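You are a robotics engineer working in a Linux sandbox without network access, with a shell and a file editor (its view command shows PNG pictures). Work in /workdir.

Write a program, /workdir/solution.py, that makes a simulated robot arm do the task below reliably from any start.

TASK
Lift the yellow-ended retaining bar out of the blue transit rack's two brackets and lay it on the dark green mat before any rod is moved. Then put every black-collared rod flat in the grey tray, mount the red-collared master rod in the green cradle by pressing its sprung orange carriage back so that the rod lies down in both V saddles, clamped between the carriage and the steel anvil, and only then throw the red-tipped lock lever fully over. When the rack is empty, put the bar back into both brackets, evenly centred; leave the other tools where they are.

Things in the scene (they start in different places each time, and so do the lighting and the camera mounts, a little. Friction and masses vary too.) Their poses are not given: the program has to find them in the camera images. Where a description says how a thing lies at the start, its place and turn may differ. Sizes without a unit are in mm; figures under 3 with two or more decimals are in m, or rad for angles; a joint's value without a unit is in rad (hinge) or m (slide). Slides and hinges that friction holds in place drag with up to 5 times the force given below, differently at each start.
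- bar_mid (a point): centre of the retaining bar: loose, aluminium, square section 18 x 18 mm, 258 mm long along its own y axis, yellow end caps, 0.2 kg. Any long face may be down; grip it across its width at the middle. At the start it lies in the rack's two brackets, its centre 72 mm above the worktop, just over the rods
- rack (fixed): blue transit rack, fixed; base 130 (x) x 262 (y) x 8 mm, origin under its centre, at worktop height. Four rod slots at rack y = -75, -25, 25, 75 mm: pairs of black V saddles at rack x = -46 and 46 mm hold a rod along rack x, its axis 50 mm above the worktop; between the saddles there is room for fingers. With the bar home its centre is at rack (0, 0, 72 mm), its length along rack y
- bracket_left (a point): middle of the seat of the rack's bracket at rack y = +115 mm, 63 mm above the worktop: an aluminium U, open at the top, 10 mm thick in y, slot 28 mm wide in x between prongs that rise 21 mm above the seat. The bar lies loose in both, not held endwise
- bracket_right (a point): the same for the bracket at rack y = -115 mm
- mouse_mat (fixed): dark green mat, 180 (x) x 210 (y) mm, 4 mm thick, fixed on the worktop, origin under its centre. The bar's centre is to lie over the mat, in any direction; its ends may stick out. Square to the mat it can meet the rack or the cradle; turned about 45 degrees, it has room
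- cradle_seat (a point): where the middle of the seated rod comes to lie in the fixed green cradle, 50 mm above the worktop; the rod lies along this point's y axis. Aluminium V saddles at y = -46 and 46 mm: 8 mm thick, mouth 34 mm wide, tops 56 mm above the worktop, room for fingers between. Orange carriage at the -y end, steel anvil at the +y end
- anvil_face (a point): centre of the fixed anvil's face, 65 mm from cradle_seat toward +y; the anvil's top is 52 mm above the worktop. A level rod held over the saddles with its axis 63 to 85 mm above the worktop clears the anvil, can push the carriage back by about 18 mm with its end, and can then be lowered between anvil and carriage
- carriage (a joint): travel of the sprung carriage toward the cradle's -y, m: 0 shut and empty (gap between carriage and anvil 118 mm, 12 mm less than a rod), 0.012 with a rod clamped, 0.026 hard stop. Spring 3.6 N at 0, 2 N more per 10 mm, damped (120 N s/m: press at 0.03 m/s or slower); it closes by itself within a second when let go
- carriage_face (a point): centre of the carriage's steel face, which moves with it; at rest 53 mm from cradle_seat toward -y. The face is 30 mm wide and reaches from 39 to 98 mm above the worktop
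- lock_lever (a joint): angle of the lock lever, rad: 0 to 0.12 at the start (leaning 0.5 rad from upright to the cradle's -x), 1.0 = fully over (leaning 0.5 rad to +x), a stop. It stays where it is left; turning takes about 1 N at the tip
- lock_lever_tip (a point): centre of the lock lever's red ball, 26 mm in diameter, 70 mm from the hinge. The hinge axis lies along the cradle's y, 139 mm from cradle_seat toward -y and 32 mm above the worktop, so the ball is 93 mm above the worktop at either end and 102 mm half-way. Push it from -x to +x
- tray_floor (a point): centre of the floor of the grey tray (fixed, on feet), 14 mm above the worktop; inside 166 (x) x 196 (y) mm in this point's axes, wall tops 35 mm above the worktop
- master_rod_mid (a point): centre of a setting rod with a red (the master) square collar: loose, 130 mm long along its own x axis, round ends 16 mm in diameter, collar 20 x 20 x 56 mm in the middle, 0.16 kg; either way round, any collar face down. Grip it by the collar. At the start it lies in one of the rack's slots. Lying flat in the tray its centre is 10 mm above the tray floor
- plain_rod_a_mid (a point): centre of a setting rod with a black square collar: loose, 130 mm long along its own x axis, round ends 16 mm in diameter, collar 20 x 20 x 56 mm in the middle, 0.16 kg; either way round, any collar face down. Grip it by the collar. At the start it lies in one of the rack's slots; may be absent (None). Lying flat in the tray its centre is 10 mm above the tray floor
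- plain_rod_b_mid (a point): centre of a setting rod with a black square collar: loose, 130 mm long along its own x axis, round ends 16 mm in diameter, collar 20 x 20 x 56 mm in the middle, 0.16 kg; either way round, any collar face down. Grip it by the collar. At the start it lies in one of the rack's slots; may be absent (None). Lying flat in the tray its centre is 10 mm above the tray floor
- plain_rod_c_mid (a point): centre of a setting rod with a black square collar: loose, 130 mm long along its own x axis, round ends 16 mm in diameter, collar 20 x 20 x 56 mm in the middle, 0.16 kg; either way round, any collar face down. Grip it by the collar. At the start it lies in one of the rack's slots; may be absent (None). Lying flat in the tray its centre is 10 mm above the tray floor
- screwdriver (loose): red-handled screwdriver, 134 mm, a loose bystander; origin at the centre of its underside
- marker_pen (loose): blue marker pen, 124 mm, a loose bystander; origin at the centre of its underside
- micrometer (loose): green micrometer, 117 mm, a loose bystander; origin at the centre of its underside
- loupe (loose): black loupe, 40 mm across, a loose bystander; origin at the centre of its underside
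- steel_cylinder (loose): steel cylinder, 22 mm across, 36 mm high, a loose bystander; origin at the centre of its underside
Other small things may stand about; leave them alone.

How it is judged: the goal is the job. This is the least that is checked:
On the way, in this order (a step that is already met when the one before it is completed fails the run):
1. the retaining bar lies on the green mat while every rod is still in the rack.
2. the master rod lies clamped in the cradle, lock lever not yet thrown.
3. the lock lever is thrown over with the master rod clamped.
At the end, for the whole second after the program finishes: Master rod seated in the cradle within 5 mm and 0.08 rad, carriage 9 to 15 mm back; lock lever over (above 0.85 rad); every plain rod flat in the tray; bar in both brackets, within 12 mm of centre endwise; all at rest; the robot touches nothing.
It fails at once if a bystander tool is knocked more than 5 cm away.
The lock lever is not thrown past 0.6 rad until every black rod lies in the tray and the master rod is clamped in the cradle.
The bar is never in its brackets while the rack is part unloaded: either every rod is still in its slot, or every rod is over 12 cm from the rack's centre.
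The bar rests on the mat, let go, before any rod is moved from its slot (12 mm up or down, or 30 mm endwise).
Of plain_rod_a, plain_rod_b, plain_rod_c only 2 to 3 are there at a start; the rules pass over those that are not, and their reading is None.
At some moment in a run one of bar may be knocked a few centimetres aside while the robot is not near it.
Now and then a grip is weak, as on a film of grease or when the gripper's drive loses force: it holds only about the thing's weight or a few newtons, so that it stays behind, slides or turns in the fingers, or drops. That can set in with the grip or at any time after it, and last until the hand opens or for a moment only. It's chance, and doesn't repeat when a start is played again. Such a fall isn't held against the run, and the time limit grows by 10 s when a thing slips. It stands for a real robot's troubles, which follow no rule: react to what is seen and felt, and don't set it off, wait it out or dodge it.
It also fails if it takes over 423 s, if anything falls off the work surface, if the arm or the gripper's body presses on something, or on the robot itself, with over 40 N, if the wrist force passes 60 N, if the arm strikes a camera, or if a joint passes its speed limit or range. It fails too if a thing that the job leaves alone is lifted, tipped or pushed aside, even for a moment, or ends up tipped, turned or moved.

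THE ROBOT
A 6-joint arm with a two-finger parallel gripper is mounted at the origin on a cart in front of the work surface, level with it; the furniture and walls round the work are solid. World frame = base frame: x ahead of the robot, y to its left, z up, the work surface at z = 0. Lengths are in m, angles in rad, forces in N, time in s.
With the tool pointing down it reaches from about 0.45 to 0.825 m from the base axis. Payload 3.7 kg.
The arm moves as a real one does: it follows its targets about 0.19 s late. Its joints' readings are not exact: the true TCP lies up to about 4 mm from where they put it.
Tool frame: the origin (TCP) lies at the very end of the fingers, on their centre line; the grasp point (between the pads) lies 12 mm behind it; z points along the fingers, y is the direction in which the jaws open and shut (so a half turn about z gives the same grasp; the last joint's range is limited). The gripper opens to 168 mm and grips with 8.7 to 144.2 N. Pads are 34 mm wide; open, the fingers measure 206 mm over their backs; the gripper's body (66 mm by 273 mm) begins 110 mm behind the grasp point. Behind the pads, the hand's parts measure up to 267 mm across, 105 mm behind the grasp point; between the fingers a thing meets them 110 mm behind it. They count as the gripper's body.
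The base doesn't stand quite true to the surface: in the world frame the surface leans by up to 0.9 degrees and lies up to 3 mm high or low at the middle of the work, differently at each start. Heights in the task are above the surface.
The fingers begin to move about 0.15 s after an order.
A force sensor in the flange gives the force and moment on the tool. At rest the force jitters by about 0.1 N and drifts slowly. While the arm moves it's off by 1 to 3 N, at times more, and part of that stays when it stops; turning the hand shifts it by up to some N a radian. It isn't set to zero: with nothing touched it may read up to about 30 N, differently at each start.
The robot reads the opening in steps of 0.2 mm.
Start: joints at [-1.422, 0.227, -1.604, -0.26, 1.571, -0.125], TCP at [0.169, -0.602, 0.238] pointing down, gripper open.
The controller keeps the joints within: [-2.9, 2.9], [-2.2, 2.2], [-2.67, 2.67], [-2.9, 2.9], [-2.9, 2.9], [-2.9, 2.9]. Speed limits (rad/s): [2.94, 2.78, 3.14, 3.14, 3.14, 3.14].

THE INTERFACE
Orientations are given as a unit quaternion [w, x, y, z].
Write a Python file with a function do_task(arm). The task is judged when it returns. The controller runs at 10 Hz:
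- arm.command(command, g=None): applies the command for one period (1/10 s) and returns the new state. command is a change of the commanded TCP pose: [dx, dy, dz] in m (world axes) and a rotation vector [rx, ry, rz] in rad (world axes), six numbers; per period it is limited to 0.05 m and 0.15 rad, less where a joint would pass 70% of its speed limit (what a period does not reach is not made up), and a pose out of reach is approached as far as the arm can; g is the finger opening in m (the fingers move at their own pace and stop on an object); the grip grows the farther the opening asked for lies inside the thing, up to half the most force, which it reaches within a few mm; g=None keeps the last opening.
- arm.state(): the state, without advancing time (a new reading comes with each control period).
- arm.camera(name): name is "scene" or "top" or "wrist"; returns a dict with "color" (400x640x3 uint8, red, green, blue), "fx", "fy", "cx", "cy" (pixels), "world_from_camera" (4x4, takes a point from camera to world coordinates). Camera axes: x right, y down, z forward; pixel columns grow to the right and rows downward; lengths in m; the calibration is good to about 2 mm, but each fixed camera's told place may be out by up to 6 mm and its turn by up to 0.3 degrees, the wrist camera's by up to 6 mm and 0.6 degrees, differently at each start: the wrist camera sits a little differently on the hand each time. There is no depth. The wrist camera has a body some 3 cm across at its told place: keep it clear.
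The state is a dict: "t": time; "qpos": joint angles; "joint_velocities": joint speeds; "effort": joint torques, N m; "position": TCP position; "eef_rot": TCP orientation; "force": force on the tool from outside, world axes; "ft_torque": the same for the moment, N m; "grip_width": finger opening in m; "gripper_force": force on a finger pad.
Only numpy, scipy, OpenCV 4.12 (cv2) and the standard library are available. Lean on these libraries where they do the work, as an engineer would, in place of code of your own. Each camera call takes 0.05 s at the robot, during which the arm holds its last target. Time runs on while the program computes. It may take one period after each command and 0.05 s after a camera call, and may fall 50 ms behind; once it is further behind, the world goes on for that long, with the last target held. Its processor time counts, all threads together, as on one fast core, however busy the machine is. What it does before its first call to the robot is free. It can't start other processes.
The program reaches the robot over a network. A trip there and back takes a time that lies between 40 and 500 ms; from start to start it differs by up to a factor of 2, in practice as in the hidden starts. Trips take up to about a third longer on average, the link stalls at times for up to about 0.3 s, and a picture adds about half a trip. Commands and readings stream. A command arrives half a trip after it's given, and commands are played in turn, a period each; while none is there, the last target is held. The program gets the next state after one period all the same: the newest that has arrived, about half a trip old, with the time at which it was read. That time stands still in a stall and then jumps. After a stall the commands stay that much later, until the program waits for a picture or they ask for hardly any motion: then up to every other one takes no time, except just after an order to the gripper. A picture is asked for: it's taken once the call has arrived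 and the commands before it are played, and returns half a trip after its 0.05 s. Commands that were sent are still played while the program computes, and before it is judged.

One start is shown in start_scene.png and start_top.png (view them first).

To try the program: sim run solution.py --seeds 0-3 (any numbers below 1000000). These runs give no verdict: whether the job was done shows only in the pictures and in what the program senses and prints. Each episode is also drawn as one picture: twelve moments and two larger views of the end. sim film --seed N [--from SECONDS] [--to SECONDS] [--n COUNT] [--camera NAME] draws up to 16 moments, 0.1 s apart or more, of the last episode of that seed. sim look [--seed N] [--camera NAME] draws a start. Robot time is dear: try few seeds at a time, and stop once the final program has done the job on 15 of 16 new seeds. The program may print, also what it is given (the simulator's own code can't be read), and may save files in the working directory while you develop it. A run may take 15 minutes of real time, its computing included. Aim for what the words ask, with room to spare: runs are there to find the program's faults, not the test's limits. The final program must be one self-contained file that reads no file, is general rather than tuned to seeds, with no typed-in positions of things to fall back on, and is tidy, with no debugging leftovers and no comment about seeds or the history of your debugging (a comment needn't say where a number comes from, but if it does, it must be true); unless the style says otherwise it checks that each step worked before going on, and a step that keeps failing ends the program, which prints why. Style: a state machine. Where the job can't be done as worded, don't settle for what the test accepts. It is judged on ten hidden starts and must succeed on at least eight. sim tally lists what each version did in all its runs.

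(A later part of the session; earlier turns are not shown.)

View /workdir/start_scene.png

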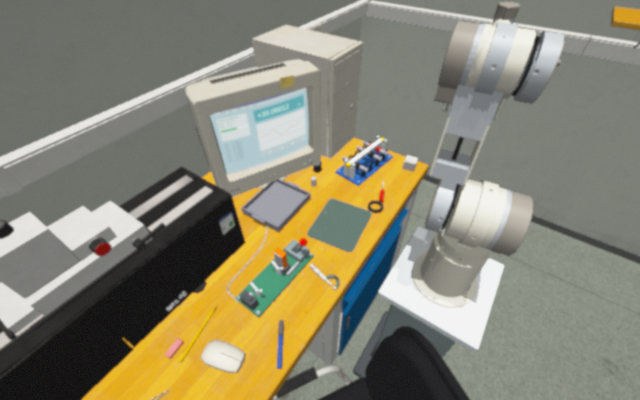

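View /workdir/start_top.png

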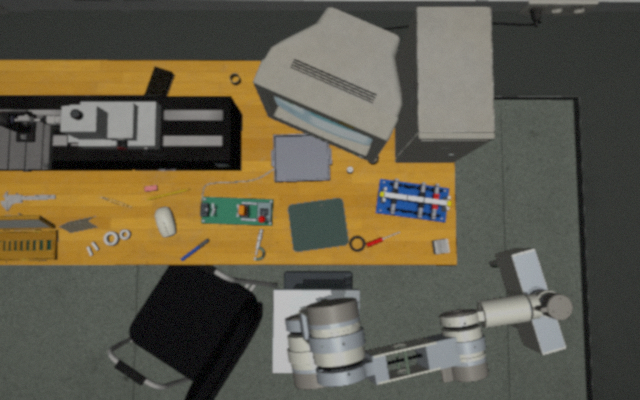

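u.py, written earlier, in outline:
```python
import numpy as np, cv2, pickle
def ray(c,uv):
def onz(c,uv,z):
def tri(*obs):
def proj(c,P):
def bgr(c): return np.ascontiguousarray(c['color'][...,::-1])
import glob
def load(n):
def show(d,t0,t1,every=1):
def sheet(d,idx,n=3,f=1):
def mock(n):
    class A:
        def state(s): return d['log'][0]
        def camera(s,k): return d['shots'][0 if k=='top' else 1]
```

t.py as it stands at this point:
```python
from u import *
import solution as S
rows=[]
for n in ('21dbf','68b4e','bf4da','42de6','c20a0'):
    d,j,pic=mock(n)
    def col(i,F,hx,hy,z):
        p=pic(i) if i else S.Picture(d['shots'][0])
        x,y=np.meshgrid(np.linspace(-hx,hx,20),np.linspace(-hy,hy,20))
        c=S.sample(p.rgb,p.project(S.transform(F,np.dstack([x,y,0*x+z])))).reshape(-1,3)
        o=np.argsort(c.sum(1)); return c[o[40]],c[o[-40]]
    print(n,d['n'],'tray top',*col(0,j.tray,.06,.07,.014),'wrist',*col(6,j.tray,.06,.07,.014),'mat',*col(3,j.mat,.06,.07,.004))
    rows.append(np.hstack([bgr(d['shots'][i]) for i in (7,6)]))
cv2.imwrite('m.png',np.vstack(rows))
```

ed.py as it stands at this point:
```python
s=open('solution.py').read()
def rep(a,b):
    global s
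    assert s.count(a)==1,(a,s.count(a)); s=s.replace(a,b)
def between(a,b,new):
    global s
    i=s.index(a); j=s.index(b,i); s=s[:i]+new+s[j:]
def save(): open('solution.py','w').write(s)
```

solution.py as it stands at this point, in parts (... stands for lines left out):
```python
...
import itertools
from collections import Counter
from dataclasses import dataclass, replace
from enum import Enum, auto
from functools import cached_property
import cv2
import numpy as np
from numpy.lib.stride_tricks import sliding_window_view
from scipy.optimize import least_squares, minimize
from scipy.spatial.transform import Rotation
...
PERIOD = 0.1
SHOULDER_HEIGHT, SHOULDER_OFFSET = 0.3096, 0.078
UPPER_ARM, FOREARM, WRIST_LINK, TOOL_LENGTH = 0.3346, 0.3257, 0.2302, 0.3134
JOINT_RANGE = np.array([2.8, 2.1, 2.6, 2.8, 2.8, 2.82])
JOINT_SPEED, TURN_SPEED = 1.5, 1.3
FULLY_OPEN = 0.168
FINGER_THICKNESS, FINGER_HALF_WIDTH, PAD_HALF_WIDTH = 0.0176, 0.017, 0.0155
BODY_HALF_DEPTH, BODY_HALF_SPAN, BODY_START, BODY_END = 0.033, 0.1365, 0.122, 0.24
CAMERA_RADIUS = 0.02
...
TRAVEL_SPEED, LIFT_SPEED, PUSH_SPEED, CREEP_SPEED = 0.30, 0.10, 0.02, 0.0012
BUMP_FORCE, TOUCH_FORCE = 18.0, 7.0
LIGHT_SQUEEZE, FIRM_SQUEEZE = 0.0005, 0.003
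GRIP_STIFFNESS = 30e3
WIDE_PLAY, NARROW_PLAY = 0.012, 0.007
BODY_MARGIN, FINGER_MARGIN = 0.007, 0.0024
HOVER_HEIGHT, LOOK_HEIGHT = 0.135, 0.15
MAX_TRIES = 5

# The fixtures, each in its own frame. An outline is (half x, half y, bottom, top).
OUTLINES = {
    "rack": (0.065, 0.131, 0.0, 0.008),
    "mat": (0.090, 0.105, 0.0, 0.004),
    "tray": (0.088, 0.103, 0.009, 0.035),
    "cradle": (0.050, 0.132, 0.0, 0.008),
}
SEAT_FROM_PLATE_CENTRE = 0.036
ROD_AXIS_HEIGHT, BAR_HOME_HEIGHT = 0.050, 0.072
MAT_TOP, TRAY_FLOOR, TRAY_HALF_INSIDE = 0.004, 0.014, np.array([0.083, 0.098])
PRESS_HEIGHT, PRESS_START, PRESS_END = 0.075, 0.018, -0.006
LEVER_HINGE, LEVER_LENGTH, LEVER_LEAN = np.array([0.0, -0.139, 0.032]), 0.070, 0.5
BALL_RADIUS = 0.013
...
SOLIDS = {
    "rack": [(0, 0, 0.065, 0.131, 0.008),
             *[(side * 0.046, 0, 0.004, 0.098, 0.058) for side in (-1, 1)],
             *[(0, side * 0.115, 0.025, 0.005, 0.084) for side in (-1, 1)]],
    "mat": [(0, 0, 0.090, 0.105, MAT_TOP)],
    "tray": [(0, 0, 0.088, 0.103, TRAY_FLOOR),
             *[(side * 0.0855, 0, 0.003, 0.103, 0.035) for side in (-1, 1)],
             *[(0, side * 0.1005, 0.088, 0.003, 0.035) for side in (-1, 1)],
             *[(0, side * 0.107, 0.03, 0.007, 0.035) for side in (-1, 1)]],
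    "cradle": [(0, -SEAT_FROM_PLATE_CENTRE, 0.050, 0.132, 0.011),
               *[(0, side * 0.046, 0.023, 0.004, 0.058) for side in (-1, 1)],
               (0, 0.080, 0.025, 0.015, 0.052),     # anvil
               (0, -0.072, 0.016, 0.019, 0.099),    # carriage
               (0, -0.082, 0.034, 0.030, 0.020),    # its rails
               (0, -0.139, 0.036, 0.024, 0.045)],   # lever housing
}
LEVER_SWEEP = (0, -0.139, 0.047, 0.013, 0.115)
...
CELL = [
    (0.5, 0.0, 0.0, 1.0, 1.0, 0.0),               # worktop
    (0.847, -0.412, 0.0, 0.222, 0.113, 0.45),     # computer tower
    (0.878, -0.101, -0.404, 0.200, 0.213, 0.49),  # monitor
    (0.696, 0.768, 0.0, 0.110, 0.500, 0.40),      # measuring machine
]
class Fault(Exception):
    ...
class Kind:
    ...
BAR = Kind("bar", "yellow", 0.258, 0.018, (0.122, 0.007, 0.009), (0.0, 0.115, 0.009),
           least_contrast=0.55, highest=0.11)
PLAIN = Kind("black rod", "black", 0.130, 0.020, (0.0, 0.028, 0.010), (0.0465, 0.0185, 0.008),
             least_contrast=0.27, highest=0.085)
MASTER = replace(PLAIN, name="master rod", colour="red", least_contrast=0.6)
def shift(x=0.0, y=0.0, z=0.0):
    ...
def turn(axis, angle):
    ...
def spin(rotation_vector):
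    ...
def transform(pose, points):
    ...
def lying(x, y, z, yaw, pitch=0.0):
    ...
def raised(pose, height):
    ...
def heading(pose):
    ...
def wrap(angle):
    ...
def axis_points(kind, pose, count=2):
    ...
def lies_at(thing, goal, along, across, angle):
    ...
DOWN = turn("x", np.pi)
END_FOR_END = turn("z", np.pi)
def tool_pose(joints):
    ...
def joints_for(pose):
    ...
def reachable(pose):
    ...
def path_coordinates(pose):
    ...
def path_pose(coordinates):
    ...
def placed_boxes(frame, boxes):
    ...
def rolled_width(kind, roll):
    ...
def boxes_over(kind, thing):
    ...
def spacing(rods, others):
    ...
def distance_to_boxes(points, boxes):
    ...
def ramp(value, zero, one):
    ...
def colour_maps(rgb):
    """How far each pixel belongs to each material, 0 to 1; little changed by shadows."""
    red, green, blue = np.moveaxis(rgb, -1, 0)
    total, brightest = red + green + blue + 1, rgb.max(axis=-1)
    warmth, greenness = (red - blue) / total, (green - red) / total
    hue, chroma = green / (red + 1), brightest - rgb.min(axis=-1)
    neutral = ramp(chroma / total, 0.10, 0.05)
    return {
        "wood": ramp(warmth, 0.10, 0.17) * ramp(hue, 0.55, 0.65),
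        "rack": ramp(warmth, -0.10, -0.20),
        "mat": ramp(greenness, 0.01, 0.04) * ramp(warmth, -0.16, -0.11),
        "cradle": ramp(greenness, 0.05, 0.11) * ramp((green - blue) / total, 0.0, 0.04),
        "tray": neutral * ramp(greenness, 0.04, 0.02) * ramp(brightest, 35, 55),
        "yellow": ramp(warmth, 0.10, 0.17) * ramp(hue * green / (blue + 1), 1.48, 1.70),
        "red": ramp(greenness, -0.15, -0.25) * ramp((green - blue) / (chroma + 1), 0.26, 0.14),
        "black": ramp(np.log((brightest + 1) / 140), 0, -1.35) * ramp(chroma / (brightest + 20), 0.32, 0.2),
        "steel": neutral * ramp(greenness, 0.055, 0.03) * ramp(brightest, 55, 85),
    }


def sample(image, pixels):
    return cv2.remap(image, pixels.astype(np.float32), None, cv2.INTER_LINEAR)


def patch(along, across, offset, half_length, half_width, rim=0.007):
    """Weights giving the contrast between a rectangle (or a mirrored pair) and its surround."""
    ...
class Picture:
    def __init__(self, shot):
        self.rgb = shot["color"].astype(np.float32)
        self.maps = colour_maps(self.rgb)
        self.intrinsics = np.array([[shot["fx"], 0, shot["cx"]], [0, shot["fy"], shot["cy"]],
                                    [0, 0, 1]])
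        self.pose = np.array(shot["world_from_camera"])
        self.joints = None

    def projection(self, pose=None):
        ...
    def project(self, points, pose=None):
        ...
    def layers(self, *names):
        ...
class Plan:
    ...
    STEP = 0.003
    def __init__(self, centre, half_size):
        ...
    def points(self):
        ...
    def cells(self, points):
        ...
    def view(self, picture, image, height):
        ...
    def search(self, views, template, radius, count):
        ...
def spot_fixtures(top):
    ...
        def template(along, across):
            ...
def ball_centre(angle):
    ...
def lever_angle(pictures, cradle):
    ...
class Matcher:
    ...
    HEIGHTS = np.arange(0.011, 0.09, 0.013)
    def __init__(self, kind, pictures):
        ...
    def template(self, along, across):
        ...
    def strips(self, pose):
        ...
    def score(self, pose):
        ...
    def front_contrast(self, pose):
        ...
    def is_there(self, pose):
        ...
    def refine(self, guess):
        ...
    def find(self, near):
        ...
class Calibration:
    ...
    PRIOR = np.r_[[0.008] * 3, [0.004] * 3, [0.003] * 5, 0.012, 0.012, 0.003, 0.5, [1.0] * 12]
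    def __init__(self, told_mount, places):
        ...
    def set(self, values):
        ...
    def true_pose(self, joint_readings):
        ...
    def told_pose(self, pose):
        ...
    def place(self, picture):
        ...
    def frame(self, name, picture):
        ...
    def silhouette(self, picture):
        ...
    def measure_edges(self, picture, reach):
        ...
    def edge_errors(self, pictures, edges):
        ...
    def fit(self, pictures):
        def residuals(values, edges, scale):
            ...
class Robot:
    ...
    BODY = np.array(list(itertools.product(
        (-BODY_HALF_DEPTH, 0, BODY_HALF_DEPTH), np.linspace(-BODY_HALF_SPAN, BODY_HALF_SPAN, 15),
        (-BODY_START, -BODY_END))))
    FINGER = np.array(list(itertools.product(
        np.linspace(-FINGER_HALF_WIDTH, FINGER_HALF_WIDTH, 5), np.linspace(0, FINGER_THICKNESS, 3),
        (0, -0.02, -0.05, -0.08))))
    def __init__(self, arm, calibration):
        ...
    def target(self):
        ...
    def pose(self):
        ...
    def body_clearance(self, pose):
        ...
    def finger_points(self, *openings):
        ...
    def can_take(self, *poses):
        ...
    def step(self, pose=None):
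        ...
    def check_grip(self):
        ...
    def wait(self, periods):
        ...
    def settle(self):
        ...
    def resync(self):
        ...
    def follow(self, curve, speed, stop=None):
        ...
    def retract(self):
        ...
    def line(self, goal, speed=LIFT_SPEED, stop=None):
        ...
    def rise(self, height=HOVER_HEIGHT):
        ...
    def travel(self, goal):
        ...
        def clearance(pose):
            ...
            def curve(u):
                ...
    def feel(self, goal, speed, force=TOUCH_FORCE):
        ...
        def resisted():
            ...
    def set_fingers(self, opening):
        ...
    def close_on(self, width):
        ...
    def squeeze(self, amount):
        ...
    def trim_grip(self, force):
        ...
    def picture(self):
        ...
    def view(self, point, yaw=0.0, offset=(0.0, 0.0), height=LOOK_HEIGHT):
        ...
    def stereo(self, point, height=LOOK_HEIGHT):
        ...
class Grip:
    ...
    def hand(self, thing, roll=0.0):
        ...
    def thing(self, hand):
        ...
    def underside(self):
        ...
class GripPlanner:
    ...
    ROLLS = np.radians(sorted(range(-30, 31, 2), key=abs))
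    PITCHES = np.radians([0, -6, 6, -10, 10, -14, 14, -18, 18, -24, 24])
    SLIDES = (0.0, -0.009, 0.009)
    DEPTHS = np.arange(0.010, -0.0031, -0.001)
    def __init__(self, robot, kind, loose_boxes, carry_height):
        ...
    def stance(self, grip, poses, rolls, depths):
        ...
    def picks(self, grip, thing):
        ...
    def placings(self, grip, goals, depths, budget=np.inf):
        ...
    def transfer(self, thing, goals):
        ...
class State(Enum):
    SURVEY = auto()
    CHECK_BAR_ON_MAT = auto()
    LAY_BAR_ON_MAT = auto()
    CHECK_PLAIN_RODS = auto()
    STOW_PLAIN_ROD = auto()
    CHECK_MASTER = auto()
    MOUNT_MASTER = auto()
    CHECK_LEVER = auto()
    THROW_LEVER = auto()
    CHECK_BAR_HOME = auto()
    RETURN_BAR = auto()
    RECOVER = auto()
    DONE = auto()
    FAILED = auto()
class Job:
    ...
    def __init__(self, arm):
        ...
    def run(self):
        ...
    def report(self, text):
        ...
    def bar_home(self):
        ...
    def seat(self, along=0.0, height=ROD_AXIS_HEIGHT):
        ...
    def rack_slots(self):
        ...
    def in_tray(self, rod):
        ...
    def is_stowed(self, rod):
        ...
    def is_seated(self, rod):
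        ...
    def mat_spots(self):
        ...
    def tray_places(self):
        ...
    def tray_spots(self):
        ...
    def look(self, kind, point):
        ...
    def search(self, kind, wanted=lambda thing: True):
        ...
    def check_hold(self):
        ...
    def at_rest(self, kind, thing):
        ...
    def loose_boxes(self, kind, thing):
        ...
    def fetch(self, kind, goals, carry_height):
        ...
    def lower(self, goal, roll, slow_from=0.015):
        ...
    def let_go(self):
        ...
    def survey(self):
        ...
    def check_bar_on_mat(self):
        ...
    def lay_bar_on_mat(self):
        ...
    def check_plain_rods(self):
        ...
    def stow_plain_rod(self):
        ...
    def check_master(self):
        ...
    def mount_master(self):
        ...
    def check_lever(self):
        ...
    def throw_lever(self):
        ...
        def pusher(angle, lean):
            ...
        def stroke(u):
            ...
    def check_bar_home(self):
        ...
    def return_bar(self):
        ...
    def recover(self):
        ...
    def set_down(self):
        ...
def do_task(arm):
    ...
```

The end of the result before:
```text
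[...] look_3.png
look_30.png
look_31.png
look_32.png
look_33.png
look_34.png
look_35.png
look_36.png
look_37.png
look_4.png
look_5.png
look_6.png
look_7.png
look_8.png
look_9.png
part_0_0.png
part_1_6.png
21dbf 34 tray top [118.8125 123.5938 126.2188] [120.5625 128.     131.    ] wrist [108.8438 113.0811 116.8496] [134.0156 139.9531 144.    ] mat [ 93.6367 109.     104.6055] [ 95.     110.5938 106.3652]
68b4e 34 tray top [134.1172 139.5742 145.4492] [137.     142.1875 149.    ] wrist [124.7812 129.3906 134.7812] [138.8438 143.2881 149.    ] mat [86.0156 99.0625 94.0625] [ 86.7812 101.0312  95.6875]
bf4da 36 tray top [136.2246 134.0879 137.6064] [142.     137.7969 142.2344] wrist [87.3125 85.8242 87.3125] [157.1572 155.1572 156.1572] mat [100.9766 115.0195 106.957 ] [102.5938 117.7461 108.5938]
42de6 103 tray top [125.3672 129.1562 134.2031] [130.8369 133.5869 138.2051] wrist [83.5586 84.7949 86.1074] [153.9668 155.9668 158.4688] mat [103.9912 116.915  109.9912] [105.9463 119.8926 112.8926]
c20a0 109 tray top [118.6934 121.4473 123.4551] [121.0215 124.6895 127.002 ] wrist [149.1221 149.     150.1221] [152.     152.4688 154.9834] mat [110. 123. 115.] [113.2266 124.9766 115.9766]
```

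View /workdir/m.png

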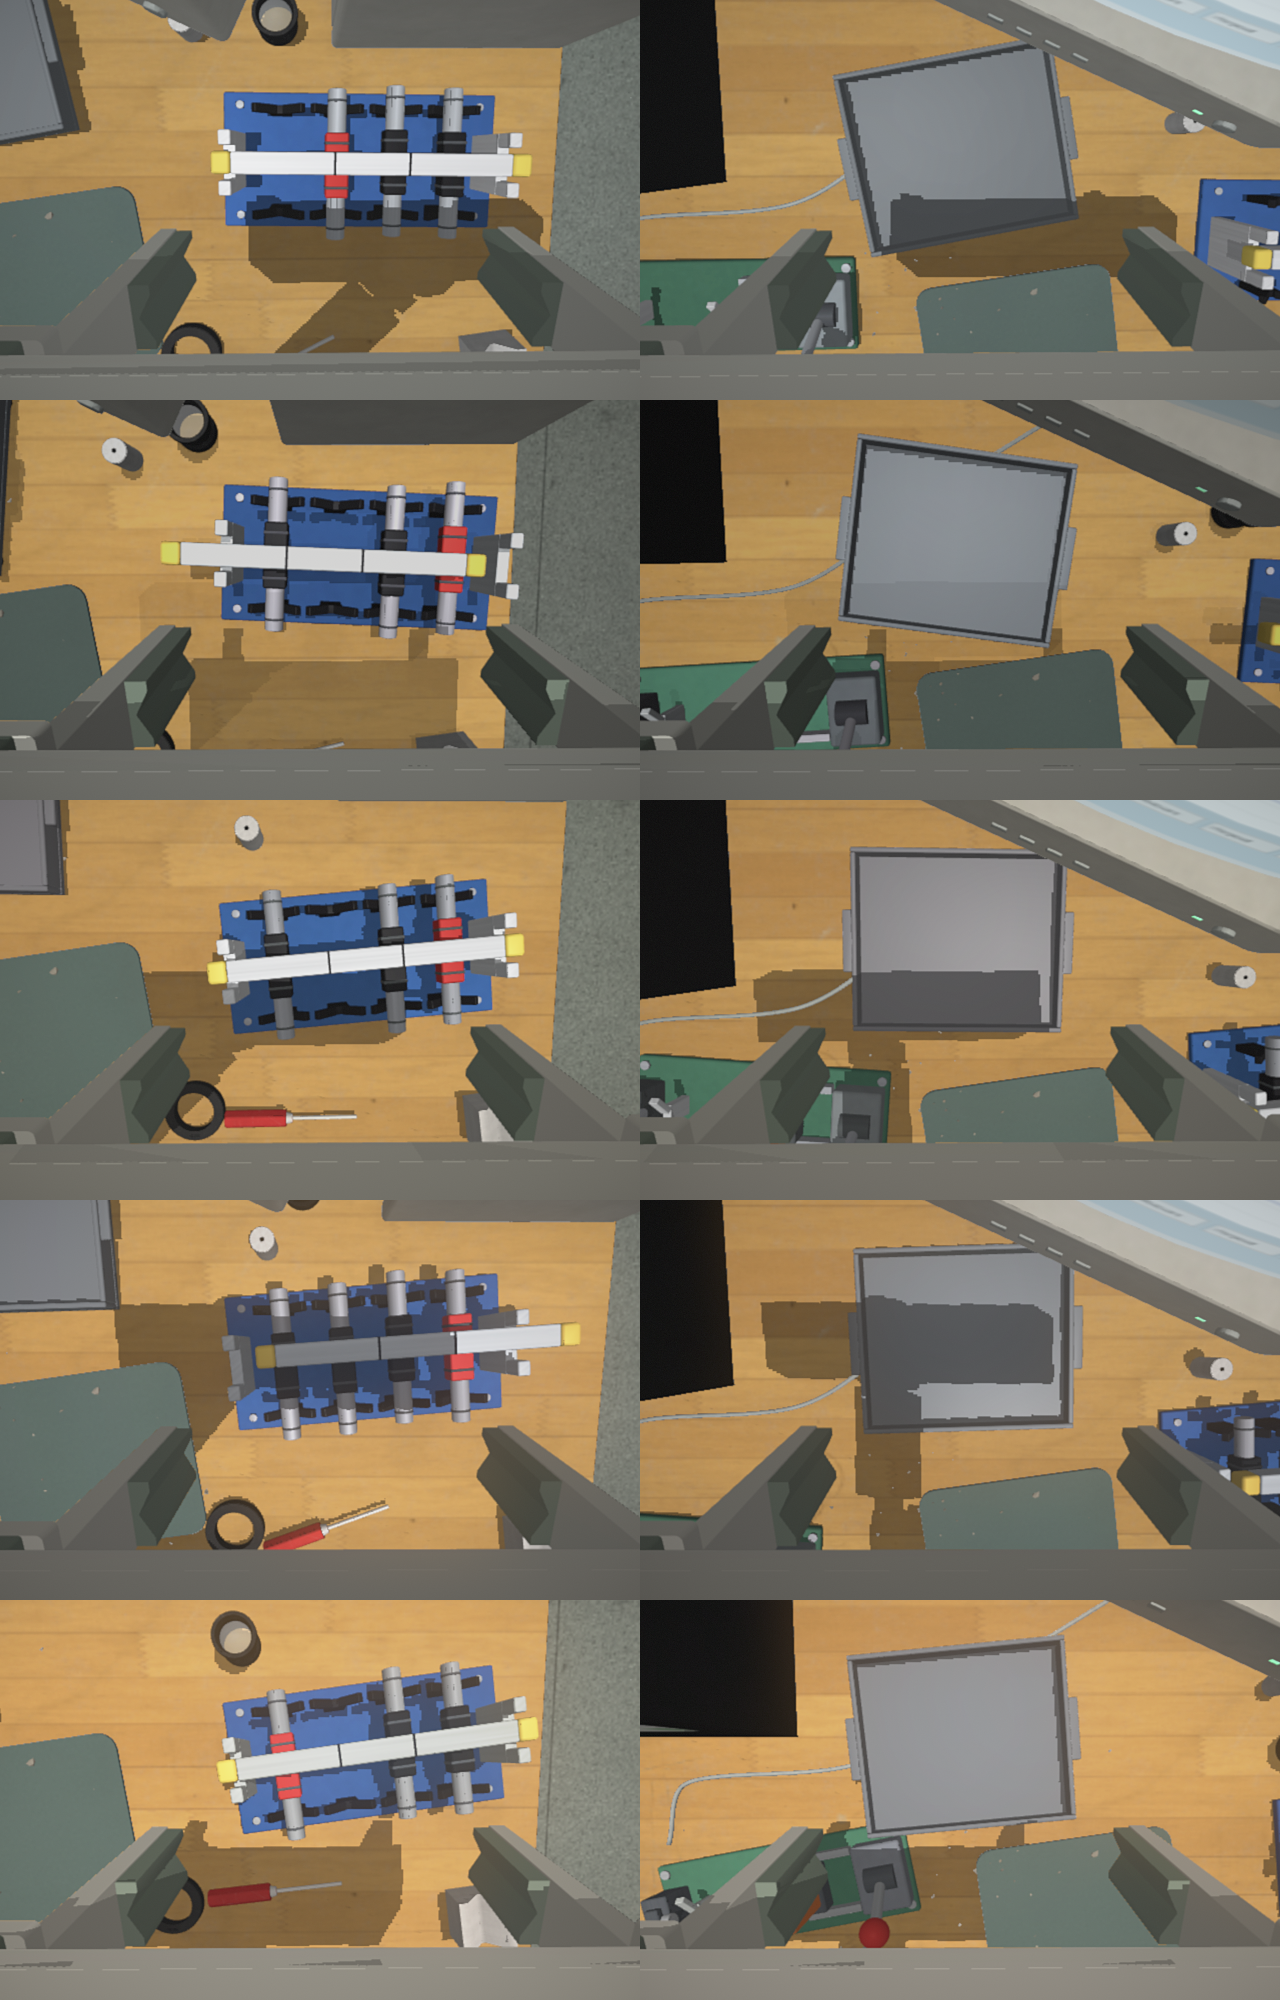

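```bash
cd /workdir; cat > t.py <<'E'
from u import *
import solution as S
for n,row in (('21dbf',100),('68b4e',100),('bf4da',100),('42de6',100),('c20a0',70)):
    d,j,pic=mock(n)
    c=d['shots'][6]['color'].astype(float)
    print(n,[tuple(np.round(c[row-5:row+5,x].mean(0)).astype(int).tolist()) for x in range(2,160,12)])
    print('   min',[np.percentile(d['shots'][i]['color'].reshape(-1,3),0.3,axis=0) for i in (0,2,6,7)])
d,j,pic=mock('c20a0')
sheet(d,range(11,23),3,0.7)
E
OMP_NUM_THREADS=1 python t.py
```

View /workdir/m.png

```text
21dbf [(18, 19, 18), (18, 18, 18), (19, 19, 19), (19, 19, 19), (19, 19, 19), (18, 19, 19), (19, 20, 20), (170, 135, 83), (173, 136, 84), (172, 136, 86), (174, 136, 84), (172, 135, 80), (154, 120, 72), (172, 136, 83)]
   min [array([8., 8., 8.]), array([26., 26., 27.]), array([15., 16., 16.]), array([24., 24., 25.])]
68b4e [(13, 13, 13), (13, 14, 13), (12, 13, 12), (14, 13, 13), (14, 14, 14), (14, 14, 15), (14, 14, 14), (166, 130, 78), (167, 130, 76), (168, 132, 80), (169, 132, 78), (169, 132, 79), (170, 133, 82), (171, 134, 81)]
   min [array([9.997, 9.   , 9.   ]), array([19., 20., 21.]), array([11., 11., 11.]), array([21., 21., 21.])]
bf4da [(18, 18, 18), (19, 19, 19), (19, 19, 19), (19, 19, 18), (19, 19, 19), (19, 19, 19), (20, 19, 19), (20, 19, 19), (174, 133, 80), (174, 134, 83), (175, 135, 82), (176, 134, 80), (175, 133, 78), (175, 134, 79)]
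   min [array([23., 23., 21.]), array([24., 23., 24.]), array([16., 15., 15.]), array([25., 25., 25.])]
42de6 [(19, 19, 19), (19, 19, 18), (18, 18, 18), (20, 19, 18), (21, 20, 19), (23, 21, 18), (28, 24, 20), (27, 23, 18), (180, 138, 83), (180, 138, 86), (161, 124, 75), (159, 121, 73), (154, 118, 71), (162, 124, 76)]
   min [array([7., 7., 7.]), array([44., 42., 38.]), array([17., 16., 16.]), array([49., 47., 45.])]
c20a0 [(20, 20, 20), (20, 20, 20), (19, 20, 19), (21, 20, 20), (21, 19, 20), (21, 20, 20), (22, 21, 21), (22, 22, 20), (22, 21, 20), (25, 23, 21), (30, 26, 22), (34, 28, 23), (40, 33, 26), (200, 152, 94)]
   min [array([5., 6., 5.]), array([41., 38., 36.]), array([17., 17., 17.]), array([43., 40., 39.])]
```

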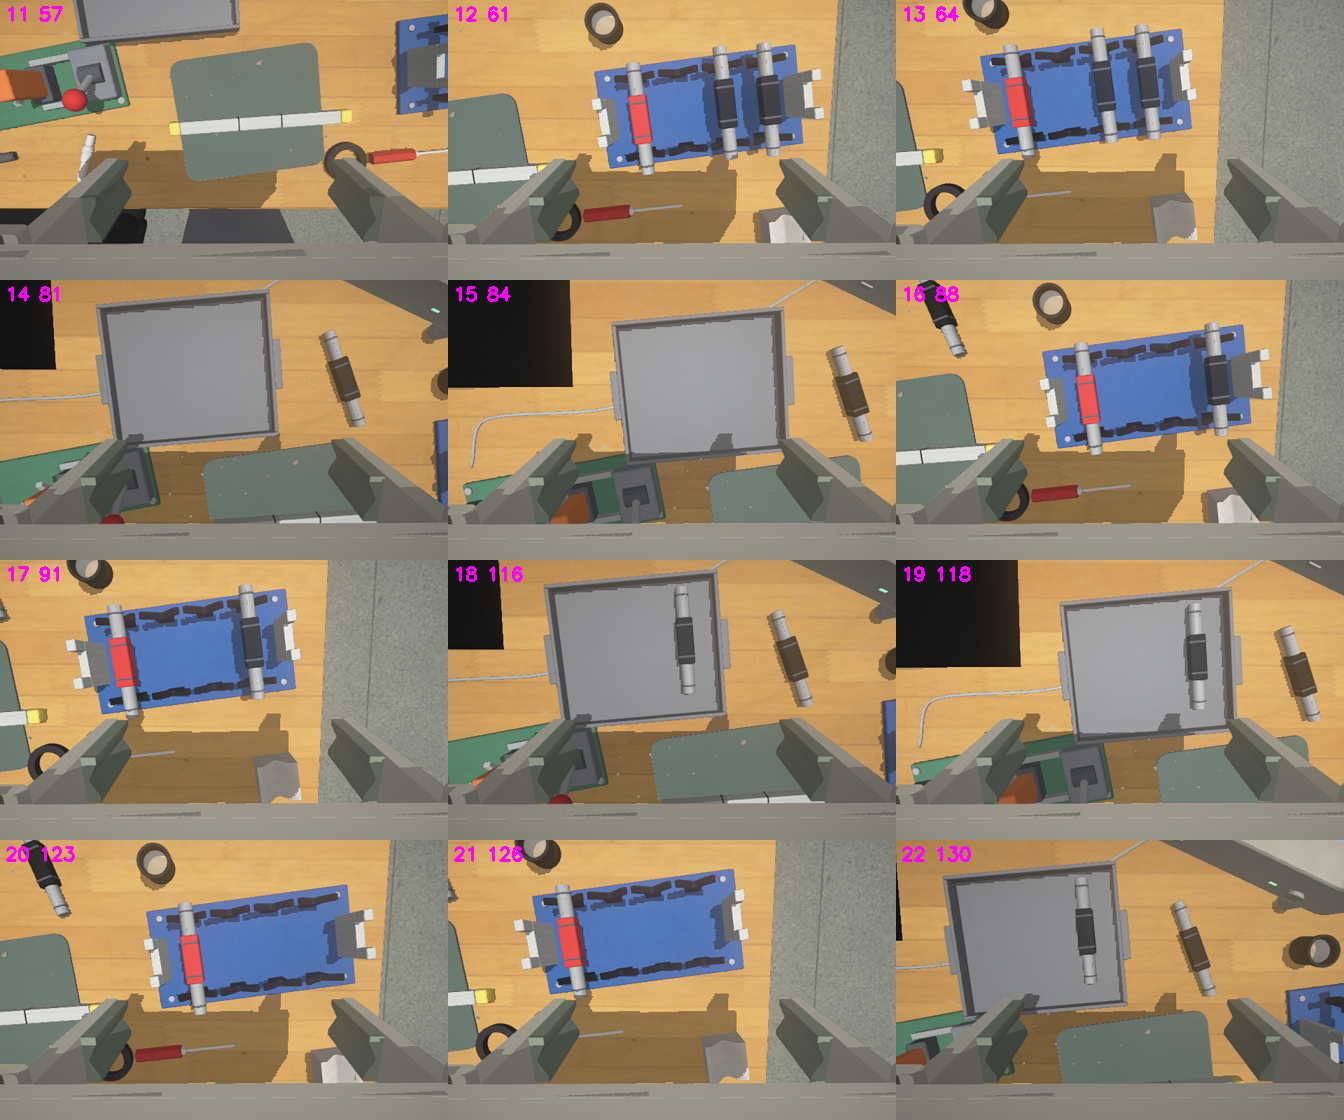

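```bash
cd /workdir; cat > t.py <<'E'
from u import *
import solution as S
from scipy.optimize import least_squares
def lin(c): return (c/255.)**2.2
for n in ('21dbf','68b4e','bf4da','42de6','c20a0'):
    d,j,pic=mock(n)
    data=[]
    for i in range(2,min(d['n'],36)):
        p=pic(i);c=d['shots'][i]['color'].astype(np.float32)
        # machine: big dark blobs
        m=(cv2.blur(c.max(-1),(3,3))<75).astype(np.uint8); m[200:]=0; m[:,300:]=0
        m=cv2.morphologyEx(m,cv2.MORPH_OPEN,np.ones((45,45),np.uint8)); m=cv2.erode(m,np.ones((9,9),np.uint8))>0
        if m.sum()>3000 and np.median(c[m])<30: data.append((lin(c),m))
    data=data[:8]
    def res(v,mode):
        out=[]
        for L,m in data:
            s=cv2.resize(L,None,fx=.25,fy=.25,interpolation=cv2.INTER_AREA).astype(float)
            y=s.mean(-1,keepdims=True) if mode==1 else s.max(-1,keepdims=True)
            b=np.maximum(s-v[0],0) if mode==0 else s*np.maximum(y-v[0],0)/y
            g=cv2.resize(cv2.GaussianBlur(b,(0,0),v[1]/4),(640,400))
            r=(L-v[2]*g)[m]; out.append((r-np.median(r,axis=0))[::7].ravel())
        return np.concatenate(out)*1e3
    for mode in (0,1,2):
        r=least_squares(res,[.2,25,.2],args=(mode,),diff_step=.02,loss='soft_l1')
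        print(n,len(data),mode,r.x,np.abs(r.fun).mean(),np.abs(res([.2,25,0],mode)).mean())
d,j,pic=mock('c20a0');c=d['shots'][14]['color'];print(c[138:144,488:494].mean((0,1)),c[138:144,530:540].mean((0,1)),c[90:94,476:480].mean((0,1)), d['shots'][16]['color'][30:36,62:68].mean((0,1)))
E
OMP_NUM_THREADS=1 python t.py
```

```text
21dbf 5 0 [ 0.5729 25.0898 -0.0016] 0.497347674877661 0.49691519084273356
21dbf 5 1 [ 0.5326 25.0055  0.1227] 0.49759785294637165 0.49691519084273356
21dbf 5 2 [ 0.5767 25.0047 -0.0021] 0.49802766503965273 0.49691519084273356
68b4e 5 0 [ 0.5986 28.0323 -0.0827] 2.076796133819072 2.076747319673434
68b4e 5 1 [ 0.3517 25.1343 -0.0356] 2.0768973976666927 2.076747319673434
68b4e 5 2 [ 0.7239 25.0858 -0.0405] 2.076747319673434 2.076747319673434
bf4da 3 0 [ 0.5109 95.1218  0.3002] 0.48940100894525945 0.49727007424865527
bf4da 3 1 [ 0.2523 25.365   0.0306] 0.49400003428970385 0.49727007424865527
bf4da 3 2 [ 0.5085 93.5631  0.3509] 0.4807098701667254 0.49727007424865527
42de6 5 0 [-9.4363 28.0367  0.0343] 0.7755262411065852 1.0937948476405719
42de6 5 1 [-0.0283 27.5752  0.034 ] 0.7735504324578246 1.0937948476405719
42de6 5 2 [ 0.003  25.0062  0.0362] 0.7801020030564777 1.0937948476405719
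c20a0 8 0 [-0.9636 44.9083  0.0152] 1.2325811970061418 1.4163512533199754
c20a0 8 1 [ 0.4527 63.6267  1.6371] 1.176264005612681 1.4163512533199754
c20a0 8 2 [ 0.0039 25.2633  0.0183] 1.2531937929943004 1.4163512533199754
[82.5    69.2222 55.7778] [202.9167 156.05    93.3   ] [175.5    171.625  167.4375] [44.7222 40.4167 37.25  ]
```

```bash
cd /workdir; cat > t.py <<'E'
from u import *
import solution as S
d,j,pic=mock('42de6')
for i in (7,8):
    c=d['shots'][i]['color']
    print(i)
c=d['shots'][7]['color']
for x,y in ((265,157),(571,135),(330,152),(500,140),(170,130),(400,280)): print((x,y),c[y-2:y+3,x-2:x+3].mean((0,1)))
for n,pts in (('21dbf',((220,162),(522,165),(400,40+10))),('68b4e',((170,152),(477,164),(320,300))),('bf4da',((216,172),(514,144),(200,200))),('c20a0',((227,171),(528,129),(330,270)))):
    c=load(n)['shots'][7]['color']
    print(n,[c[y-2:y+3,x-2:x+3].mean((0,1)) for x,y in pts])
for n in ('21dbf','68b4e','bf4da','42de6','c20a0'):
    d=load(n);print(n,[(i,s['tag'].split('/')[1][:5] if s['tag'] else '') for i,s in enumerate(d['shots'][:40])])
E
OMP_NUM_THREADS=1 python t.py
```

```text
7
8
(265, 157) [145.8  124.96  70.04]
(571, 135) [235.4  213.84 111.8 ]
(330, 152) [122.   123.64 127.28]
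(500, 140) [214.56 215.72 219.  ]
(170, 130) [119.32  93.92  58.04]
(400, 280) [213.4  168.12 100.88]
21dbf [array([233.56, 220.4 , 112.4 ]), array([224.44, 208.44, 100.04]), array([178.04, 144.88,  93.32])]
68b4e [array([208.88, 208.8 , 102.44]), array([208.88, 208.8 ,  98.2 ]), array([136.6, 108.8,  65.6])]
bf4da [array([240.48, 229.  , 117.04]), array([239.96, 228.52, 117.64]), array([121.04,  94.88,  57.76])]
c20a0 [array([245.  , 235.76, 125.84]), array([242.4 , 229.24, 122.04]), array([136.08, 107.16,  67.04])]
21dbf [(0, ''), (1, ''), (2, 'pictu'), (3, 'pictu'), (4, 'pictu'), (5, 'pictu'), (6, 'pictu'), (7, 'pictu'), (8, 'pictu'), (9, 'lay_b'), (10, 'pictu'), (11, 'pictu'), (12, 'pictu'), (13, 'pictu'), (14, 'pictu'), (15, 'pictu'), (16, 'pictu'), (17, 'pictu'), (18, 'pictu'), (19, 'pictu'), (20, 'pictu'), (21, 'pictu'), (22, 'mount'), (23, 'mount'), (24, 'pictu'), (25, 'pictu'), (26, 'pictu'), (27, 'pictu'), (28, 'pictu'), (29, 'pictu'), (30, 'retur'), (31, 'retur'), (32, 'pictu'), (33, 'pictu')]
68b4e [(0, ''), (1, ''), (2, 'pictu'), (3, 'pictu'), (4, 'pictu'), (5, 'pictu'), (6, 'pictu'), (7, 'pictu'), (8, 'pictu'), (9, 'pictu'), (10, 'pictu'), (11, 'pictu'), (12, 'pictu'), (13, 'pictu'), (14, 'pictu'), (15, 'pictu'), (16, 'pictu'), (17, 'pictu'), (18, 'pictu'), (19, 'pictu'), (20, 'pictu'), (21, 'mount'), (22, 'mount'), (23, 'pictu'), (24, 'pictu'), (25, 'pictu'), (26, 'pictu'), (27, 'pictu'), (28, 'pictu'), (29, 'pictu'), (30, 'pictu'), (31, 'retur'), (32, 'pictu'), (33, 'pictu')]
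bf4da [(0, ''), (1, ''), (2, 'pictu'), (3, 'pictu'), (4, 'pictu'), (5, 'pictu'), (6, 'pictu'), (7, 'pictu'), (8, 'pictu'), (9, 'lay_b'), (10, 'pictu'), (11, 'pictu'), (12, 'pictu'), (13, 'pictu'), (14, 'pictu'), (15, 'pictu'), (16, 'pictu'), (17, 'pictu'), (18, 'pictu'), (19, 'pictu'), (20, 'pictu'), (21, 'pictu'), (22, 'pictu'), (23, 'pictu'), (24, 'mount'), (25, 'mount'), (26, 'pictu'), (27, 'pictu'), (28, 'pictu'), (29, 'pictu'), (30, 'pictu'), (31, 'pictu'), (32, 'retur'), (33, 'retur'), (34, 'pictu'), (35, 'pictu')]
42de6 [(0, ''), (1, ''), (2, 'pictu'), (3, 'pictu'), (4, 'pictu'), (5, 'pictu'), (6, 'pictu'), (7, 'pictu'), (8, 'pictu'), (9, 'pictu'), (10, 'pictu'), (11, 'pictu'), (12, 'pictu'), (13, 'pictu'), (14, 'pictu'), (15, 'pictu'), (16, 'pictu'), (17, 'pictu'), (18, 'pictu'), (19, 'pictu'), (20, 'pictu'), (21, 'pictu'), (22, 'pictu'), (23, 'pictu'), (24, 'pictu'), (25, 'pictu'), (26, 'pictu'), (27, 'pictu'), (28, 'pictu'), (29, 'pictu'), (30, 'pictu'), (31, 'pictu'), (32, 'pictu'), (33, 'pictu'), (34, 'pictu'), (35, 'pictu'), (36, 'pictu'), (37, 'pictu'), (38, 'pictu'), (39, 'pictu')]
c20a0 [(0, ''), (1, ''), (2, 'pictu'), (3, 'pictu'), (4, 'pictu'), (5, 'pictu'), (6, 'pictu'), (7, 'pictu'), (8, 'pictu'), (9, 'lay_b'), (10, 'pictu'), (11, 'pictu'), (12, 'pictu'), (13, 'pictu'), (14, 'pictu'), (15, 'pictu'), (16, 'pictu'), (17, 'pictu'), (18, 'pictu'), (19, 'pictu'), (20, 'pictu'), (21, 'pictu'), (22, 'pictu'), (23, 'pictu'), (24, 'pictu'), (25, 'pictu'), (26, 'pictu'), (27, 'pictu'), (28, 'pictu'), (29, 'pictu'), (30, 'pictu'), (31, 'pictu'), (32, 'pictu'), (33, 'pictu'), (34, 'pictu'), (35, 'pictu'), (36, 'pictu'), (37, 'pictu'), (38, 'pictu'), (39, 'pictu')]
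```

```bash
cd /workdir; cp solution.py v10.py; cat > e.py <<'E'
from ed import *
rep('''        "yellow": ramp(warmth, 0.10, 0.17) * ramp(hue * green / (blue + 1), 1.48, 1.70),''','''        "yellow": ramp(warmth, 0.10, 0.17) * ramp(hue * green / (blue + 1), 1.44, 1.64),''')
rep('''        "black": ramp(np.log((brightest + 1) / 140), 0, -1.35) * ramp(chroma / (brightest + 20), 0.32, 0.2),
''','''        "black": darkness * ramp(chroma / (brightest + 20), 0.32, 0.2),
''')
rep('''    neutral = ramp(chroma / total, 0.10, 0.05)
''','''    neutral, darkness = ramp(chroma / total, 0.10, 0.05), ramp(np.log((brightest + 1) / 140), 0, -1.35)
''')
rep('''def sample(image, pixels):''','''def without_haze(rgb, share):
    """The picture less a share of its blurred self, which a smeared lens adds to it."""
    light = rgb ** 2
    small = cv2.resize(light, None, fx=0.25, fy=0.25, interpolation=cv2.INTER_AREA)
    haze = cv2.resize(cv2.GaussianBlur(small, (0, 0), 6.5), rgb.shape[1::-1])
    return np.sqrt(np.maximum(light - share * haze, 0) / (1 - share))


def sample(image, pixels):''')
rep('''        self.maps = colour_maps(self.rgb)
''','''        self.maps = colour_maps(self.rgb)
        for share in HAZE_SHARES:
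            clearer = colour_maps(without_haze(self.rgb, share))
            for name in ("yellow", "red", "black", "steel"):
                self.maps[name] = np.maximum(self.maps[name], clearer[name])
''')
rep('''MAX_TRIES = 5
''','''MAX_TRIES = 5

# A lens may be smeared in places, so a colour also counts if it shows with this much haze taken off.
HAZE_SHARES = (0.08, 0.16)
''')
save()
E
python e.py
cat > reg.py <<'E'
from u import *
import solution as S, sys, time
def degrade(c,haze,gain,wb):
    L=(c/255.).astype(np.float32)**2.2
    L=(1-haze)*L+haze*cv2.GaussianBlur(L,(0,0),27)
    return np.clip(255*(L*gain*np.array(wb))**(1/2.2),0,255).astype(np.uint8)
def run(n,haze=0,gain=1,wb=(1,1,1),top=40):
    d,j,pic=mock(n);out={}
    for s in d['shots'][7:top]:
        if haze or gain!=1 or wb!=(1,1,1): s['color']=degrade(s['color'],haze,gain,wb)
    i=7
    while i<min(top,d['n'])-1:
        a,b=d['shots'][i:i+2]
        if not(a['tag']==b['tag']=='/picture' and a['cam']==b['cam']=='wrist'): i+=1; continue
        P=[pic(i),pic(i+1)]
        def aim(p):
            s=p.pose[:3,:3]@[0,-.13,1];return p.pose[:3,3]+s*(.04-p.pose[2,3])/s[2]
        near=(aim(P[0])+aim(P[1]))/2
        for k in (S.BAR,S.PLAIN,S.MASTER):
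            m=S.Matcher(k,P);out[i,k.name]=[(T,m.score(T)) for T in m.find(near)]
        i+=2
    return j,out
def desc(j,T):
    n,F=min((('rack',j.rack),('mat',j.mat),('tray',j.tray),('seat',j.cradle)),key=lambda f:np.linalg.norm((f[1]-T)[:2,3]));T=np.linalg.inv(F)@T
    return f"{n}({T[0,3]*1e3:.1f},{T[1,3]*1e3:.1f},{T[2,3]*1e3:.1f}) y{np.degrees(S.heading(T)):.0f} p{np.degrees(T[2,0]):.0f}"
if __name__=='__main__':
    n=sys.argv[1]
    j,base=run(n)
    for k,v in base.items():
        if v: print(n,k,[f"{desc(j,T)} {s:.2f}" for T,s in v])
    for cfg in eval(sys.argv[2]):
        _,o=run(n,*cfg)
        for k in base:
            for T,s in base[k]:
                e=min([np.linalg.norm((T-U)[:3,3]) for U,_ in o[k]]+[1])
                if e>.003: print('   ',n,cfg,k,'LOST' if e>.02 else f'moved {e*1e3:.1f}',desc(j,T),f'{s:.2f}')
            for U,s in o[k]:
                if min([np.linalg.norm((T-U)[:3,3]) for T,_ in base[k]]+[1])>.02: print('   ',n,cfg,k,'NEW',desc(j,U),f'{s:.2f}')
E
nproc; for n in 21dbf 68b4e bf4da 42de6 c20a0; do OMP_NUM_THREADS=1 python reg.py $n "[]" > o_$n.txt 2>&1 & done; wait; cat o_*.txt
```

```text
4
21dbf (7, 'bar') ['rack(-0.5,-1.5,71.1) y-90 p1 1.35']
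21dbf (7, 'black rod') ['rack(-1.1,-75.2,51.2) y-0 p-0 1.00', 'rack(0.4,-24.8,51.9) y0 p0 1.00']
21dbf (10, 'bar') ['mat(39.8,-65.7,12.2) y74 p0 1.39']
21dbf (12, 'black rod') ['rack(-1.2,-75.4,50.9) y-0 p0 1.23', 'rack(0.4,-24.9,51.4) y0 p0 1.14']
21dbf (12, 'master rod') ['rack(-2.9,25.2,52.2) y-0 p0 1.36']
21dbf (14, 'black rod') ['tray(-8.1,58.8,29.1) y1 p-2 0.86']
21dbf (16, 'black rod') ['rack(-1.3,-75.4,50.8) y-0 p-0 1.23']
21dbf (16, 'master rod') ['rack(-2.8,25.2,52.1) y0 p0 1.36']
21dbf (18, 'black rod') ['tray(-8.1,4.6,26.2) y0 p-1 0.95', 'tray(-8.1,58.7,29.2) y1 p-2 0.86']
21dbf (20, 'master rod') ['rack(-2.8,25.2,52.3) y0 p0 1.36']
21dbf (24, 'master rod') ['seat(-0.5,-0.6,50.0) y-90 p-0 1.21']
21dbf (26, 'master rod') ['seat(-0.5,-0.7,50.1) y-90 p0 1.21']
21dbf (28, 'bar') ['mat(39.7,-65.4,12.2) y74 p-0 1.38']
21dbf (32, 'bar') ['rack(0.4,1.1,71.5) y-90 p-1 1.35']
42de6 (7, 'bar') ['rack(4.8,-33.1,69.8) y-91 p1 1.39']
42de6 (7, 'black rod') ['rack(-2.6,25.2,52.7) y-0 p1 1.01', 'rack(2.6,-24.9,53.4) y0 p1 0.95']
42de6 (9, 'bar') ['rack(4.8,-33.1,69.7) y-91 p1 1.40']
42de6 (9, 'black rod') ['rack(-2.7,25.2,52.5) y-0 p1 1.02', 'rack(2.6,-24.9,53.4) y0 p1 0.97']
42de6 (11, 'black rod') ['rack(1.6,-24.3,53.3) y-1 p-2 0.76']
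42de6 (21, 'master rod') ['seat(-30.5,-142.4,75.8) y76 p32 0.96']
42de6 (23, 'bar') ['rack(4.8,-33.1,69.6) y-91 p1 1.40']
42de6 (23, 'black rod') ['rack(-2.7,25.2,52.5) y-0 p1 1.02', 'rack(2.6,-24.9,53.2) y0 p1 0.97']
42de6 (25, 'bar') ['rack(4.8,-33.1,69.6) y-91 p1 1.40']
42de6 (25, 'black rod') ['rack(-2.7,25.2,52.7) y-0 p1 1.02', 'rack(2.7,-24.8,53.4) y0 p1 0.97']
42de6 (27, 'black rod') ['rack(1.6,-24.0,54.0) y-1 p-2 0.76']
42de6 (37, 'master rod') ['seat(-30.5,-142.3,76.0) y75 p32 0.96']
68b4e (7, 'bar') ['rack(-1.1,35.1,69.4) y90 p0 1.41']
68b4e (7, 'black rod') ['rack(-2.2,-24.7,51.8) y0 p0 0.97', 'rack(-0.2,75.4,52.4) y0 p-0 1.00']
68b4e (9, 'bar') ['mat(26.7,-4.7,12.1) y-67 p0 1.33']
68b4e (11, 'black rod') ['rack(-0.2,75.7,50.5) y0 p-1 1.16', 'rack(-2.3,-24.8,51.0) y0 p0 1.09']
68b4e (11, 'master rod') ['rack(2.7,-75.0,52.4) y-0 p-0 1.36']
68b4e (13, 'black rod') ['tray(-8.7,53.6,28.4) y1 p-5 0.96']
68b4e (15, 'black rod') ['rack(-2.2,-24.7,51.1) y0 p0 1.09']
68b4e (15, 'master rod') ['rack(2.6,-74.9,52.6) y-0 p-1 1.36']
68b4e (17, 'black rod') ['tray(-9.1,2.2,28.4) y-0 p-5 0.98', 'tray(-8.7,53.5,28.5) y1 p-5 0.96']
68b4e (19, 'master rod') ['rack(2.6,-74.9,52.7) y-0 p-1 1.36']
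68b4e (23, 'master rod') ['seat(-0.6,0.2,47.6) y-90 p-1 1.25']
68b4e (25, 'master rod') ['seat(-0.6,-0.0,48.0) y-90 p-0 1.25']
68b4e (27, 'master rod') ['seat(-0.5,0.1,47.4) y-90 p-1 1.25']
68b4e (29, 'bar') ['mat(26.7,-4.7,12.0) y-67 p0 1.33']
68b4e (32, 'bar') ['rack(0.4,-1.2,71.1) y90 p-0 1.37']
bf4da (7, 'bar') ['rack(-0.3,2.2,71.2) y-90 p-0 1.32']
bf4da (7, 'black rod') ['rack(-0.2,75.9,50.9) y0 p-0 0.99', 'rack(-3.7,-24.6,52.4) y-0 p0 0.95']
bf4da (10, 'bar') ['mat(66.6,51.8,12.5) y-58 p1 1.35']
bf4da (12, 'black rod') ['rack(-0.2,75.9,50.2) y-0 p0 1.21', 'rack(-3.7,-24.4,51.4) y-0 p0 1.04']
bf4da (12, 'master rod') ['rack(-0.8,-75.0,52.4) y-0 p-0 1.34']
bf4da (14, 'black rod') ['tray(-7.6,55.3,25.6) y1 p-4 0.87']
bf4da (16, 'black rod') ['rack(-3.8,-24.5,51.3) y-0 p0 1.05']
bf4da (16, 'master rod') ['rack(-0.7,-75.1,52.1) y-0 p0 1.34']
bf4da (18, 'black rod') ['tray(-7.6,55.3,25.2) y1 p-4 0.88', 'tray(-16.2,-59.7,30.6) y-3 p-5 0.82']
bf4da (20, 'master rod') ['rack(-0.8,-75.1,52.2) y-0 p0 1.34']
bf4da (22, 'master rod') ['rack(3.9,-24.7,53.1) y0 p1 1.30']
bf4da (26, 'master rod') ['seat(-0.4,-0.5,50.4) y90 p-1 1.21', 'seat(-29.0,-143.7,74.4) y77 p30 0.94']
bf4da (28, 'master rod') ['seat(-0.4,-0.5,49.7) y90 p-2 1.21']
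bf4da (30, 'bar') ['mat(66.6,51.3,11.8) y-58 p0 1.35']
bf4da (34, 'bar') ['rack(0.3,-1.0,71.4) y-90 p1 1.34']
c20a0 (7, 'bar') ['rack(-0.1,-0.3,70.8) y-90 p0 1.31']
c20a0 (7, 'black rod') ['rack(1.4,-24.5,52.1) y-0 p0 0.81', 'rack(-1.2,-74.6,52.3) y0 p0 0.76']
c20a0 (10, 'bar') ['mat(-11.5,-12.6,11.8) y-94 p-0 1.17']
c20a0 (12, 'black rod') ['rack(1.5,-24.4,50.9) y-0 p0 1.00', 'rack(-0.9,-74.9,50.0) y0 p1 0.98']
c20a0 (12, 'master rod') ['rack(-3.1,76.0,50.7) y0 p1 1.34']
c20a0 (16, 'black rod') ['rack(-1.0,-74.8,50.2) y0 p1 0.99']
c20a0 (16, 'master rod') ['rack(-3.1,76.0,50.6) y0 p1 1.34']
c20a0 (18, 'black rod') ['tray(8.0,-58.3,27.6) y-0 p2 0.64']
c20a0 (20, 'master rod') ['rack(-3.1,76.0,50.6) y-0 p1 1.34']
c20a0 (22, 'black rod') ['tray(-25.1,-197.3,11.6) y17 p2 1.12', 'tray(8.2,-59.3,26.4) y-0 p2 0.75']
c20a0 (24, 'black rod') ['tray(-25.2,-197.6,10.9) y17 p1 1.11', 'tray(8.1,-59.3,26.7) y-0 p2 0.76']
c20a0 (26, 'black rod') ['tray(8.0,-58.3,27.6) y-0 p2 0.64']
c20a0 (28, 'bar') ['mat(-11.6,-12.5,12.0) y-93 p0 0.90']
c20a0 (28, 'black rod') ['mat(174.0,-96.7,10.4) y14 p-1 1.17', 'tray(5.6,-62.6,29.8) y1 p-3 0.89']
c20a0 (28, 'master rod') ['rack(-0.7,77.1,55.5) y1 p1 1.14']
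c20a0 (30, 'bar') ['mat(-11.6,-12.8,11.7) y-94 p-0 1.17']
c20a0 (34, 'master rod') ['rack(-3.0,75.2,51.4) y-0 p-0 1.32']
c20a0 (38, 'master rod') ['rack(-3.1,76.0,50.7) y0 p0 1.34']
```

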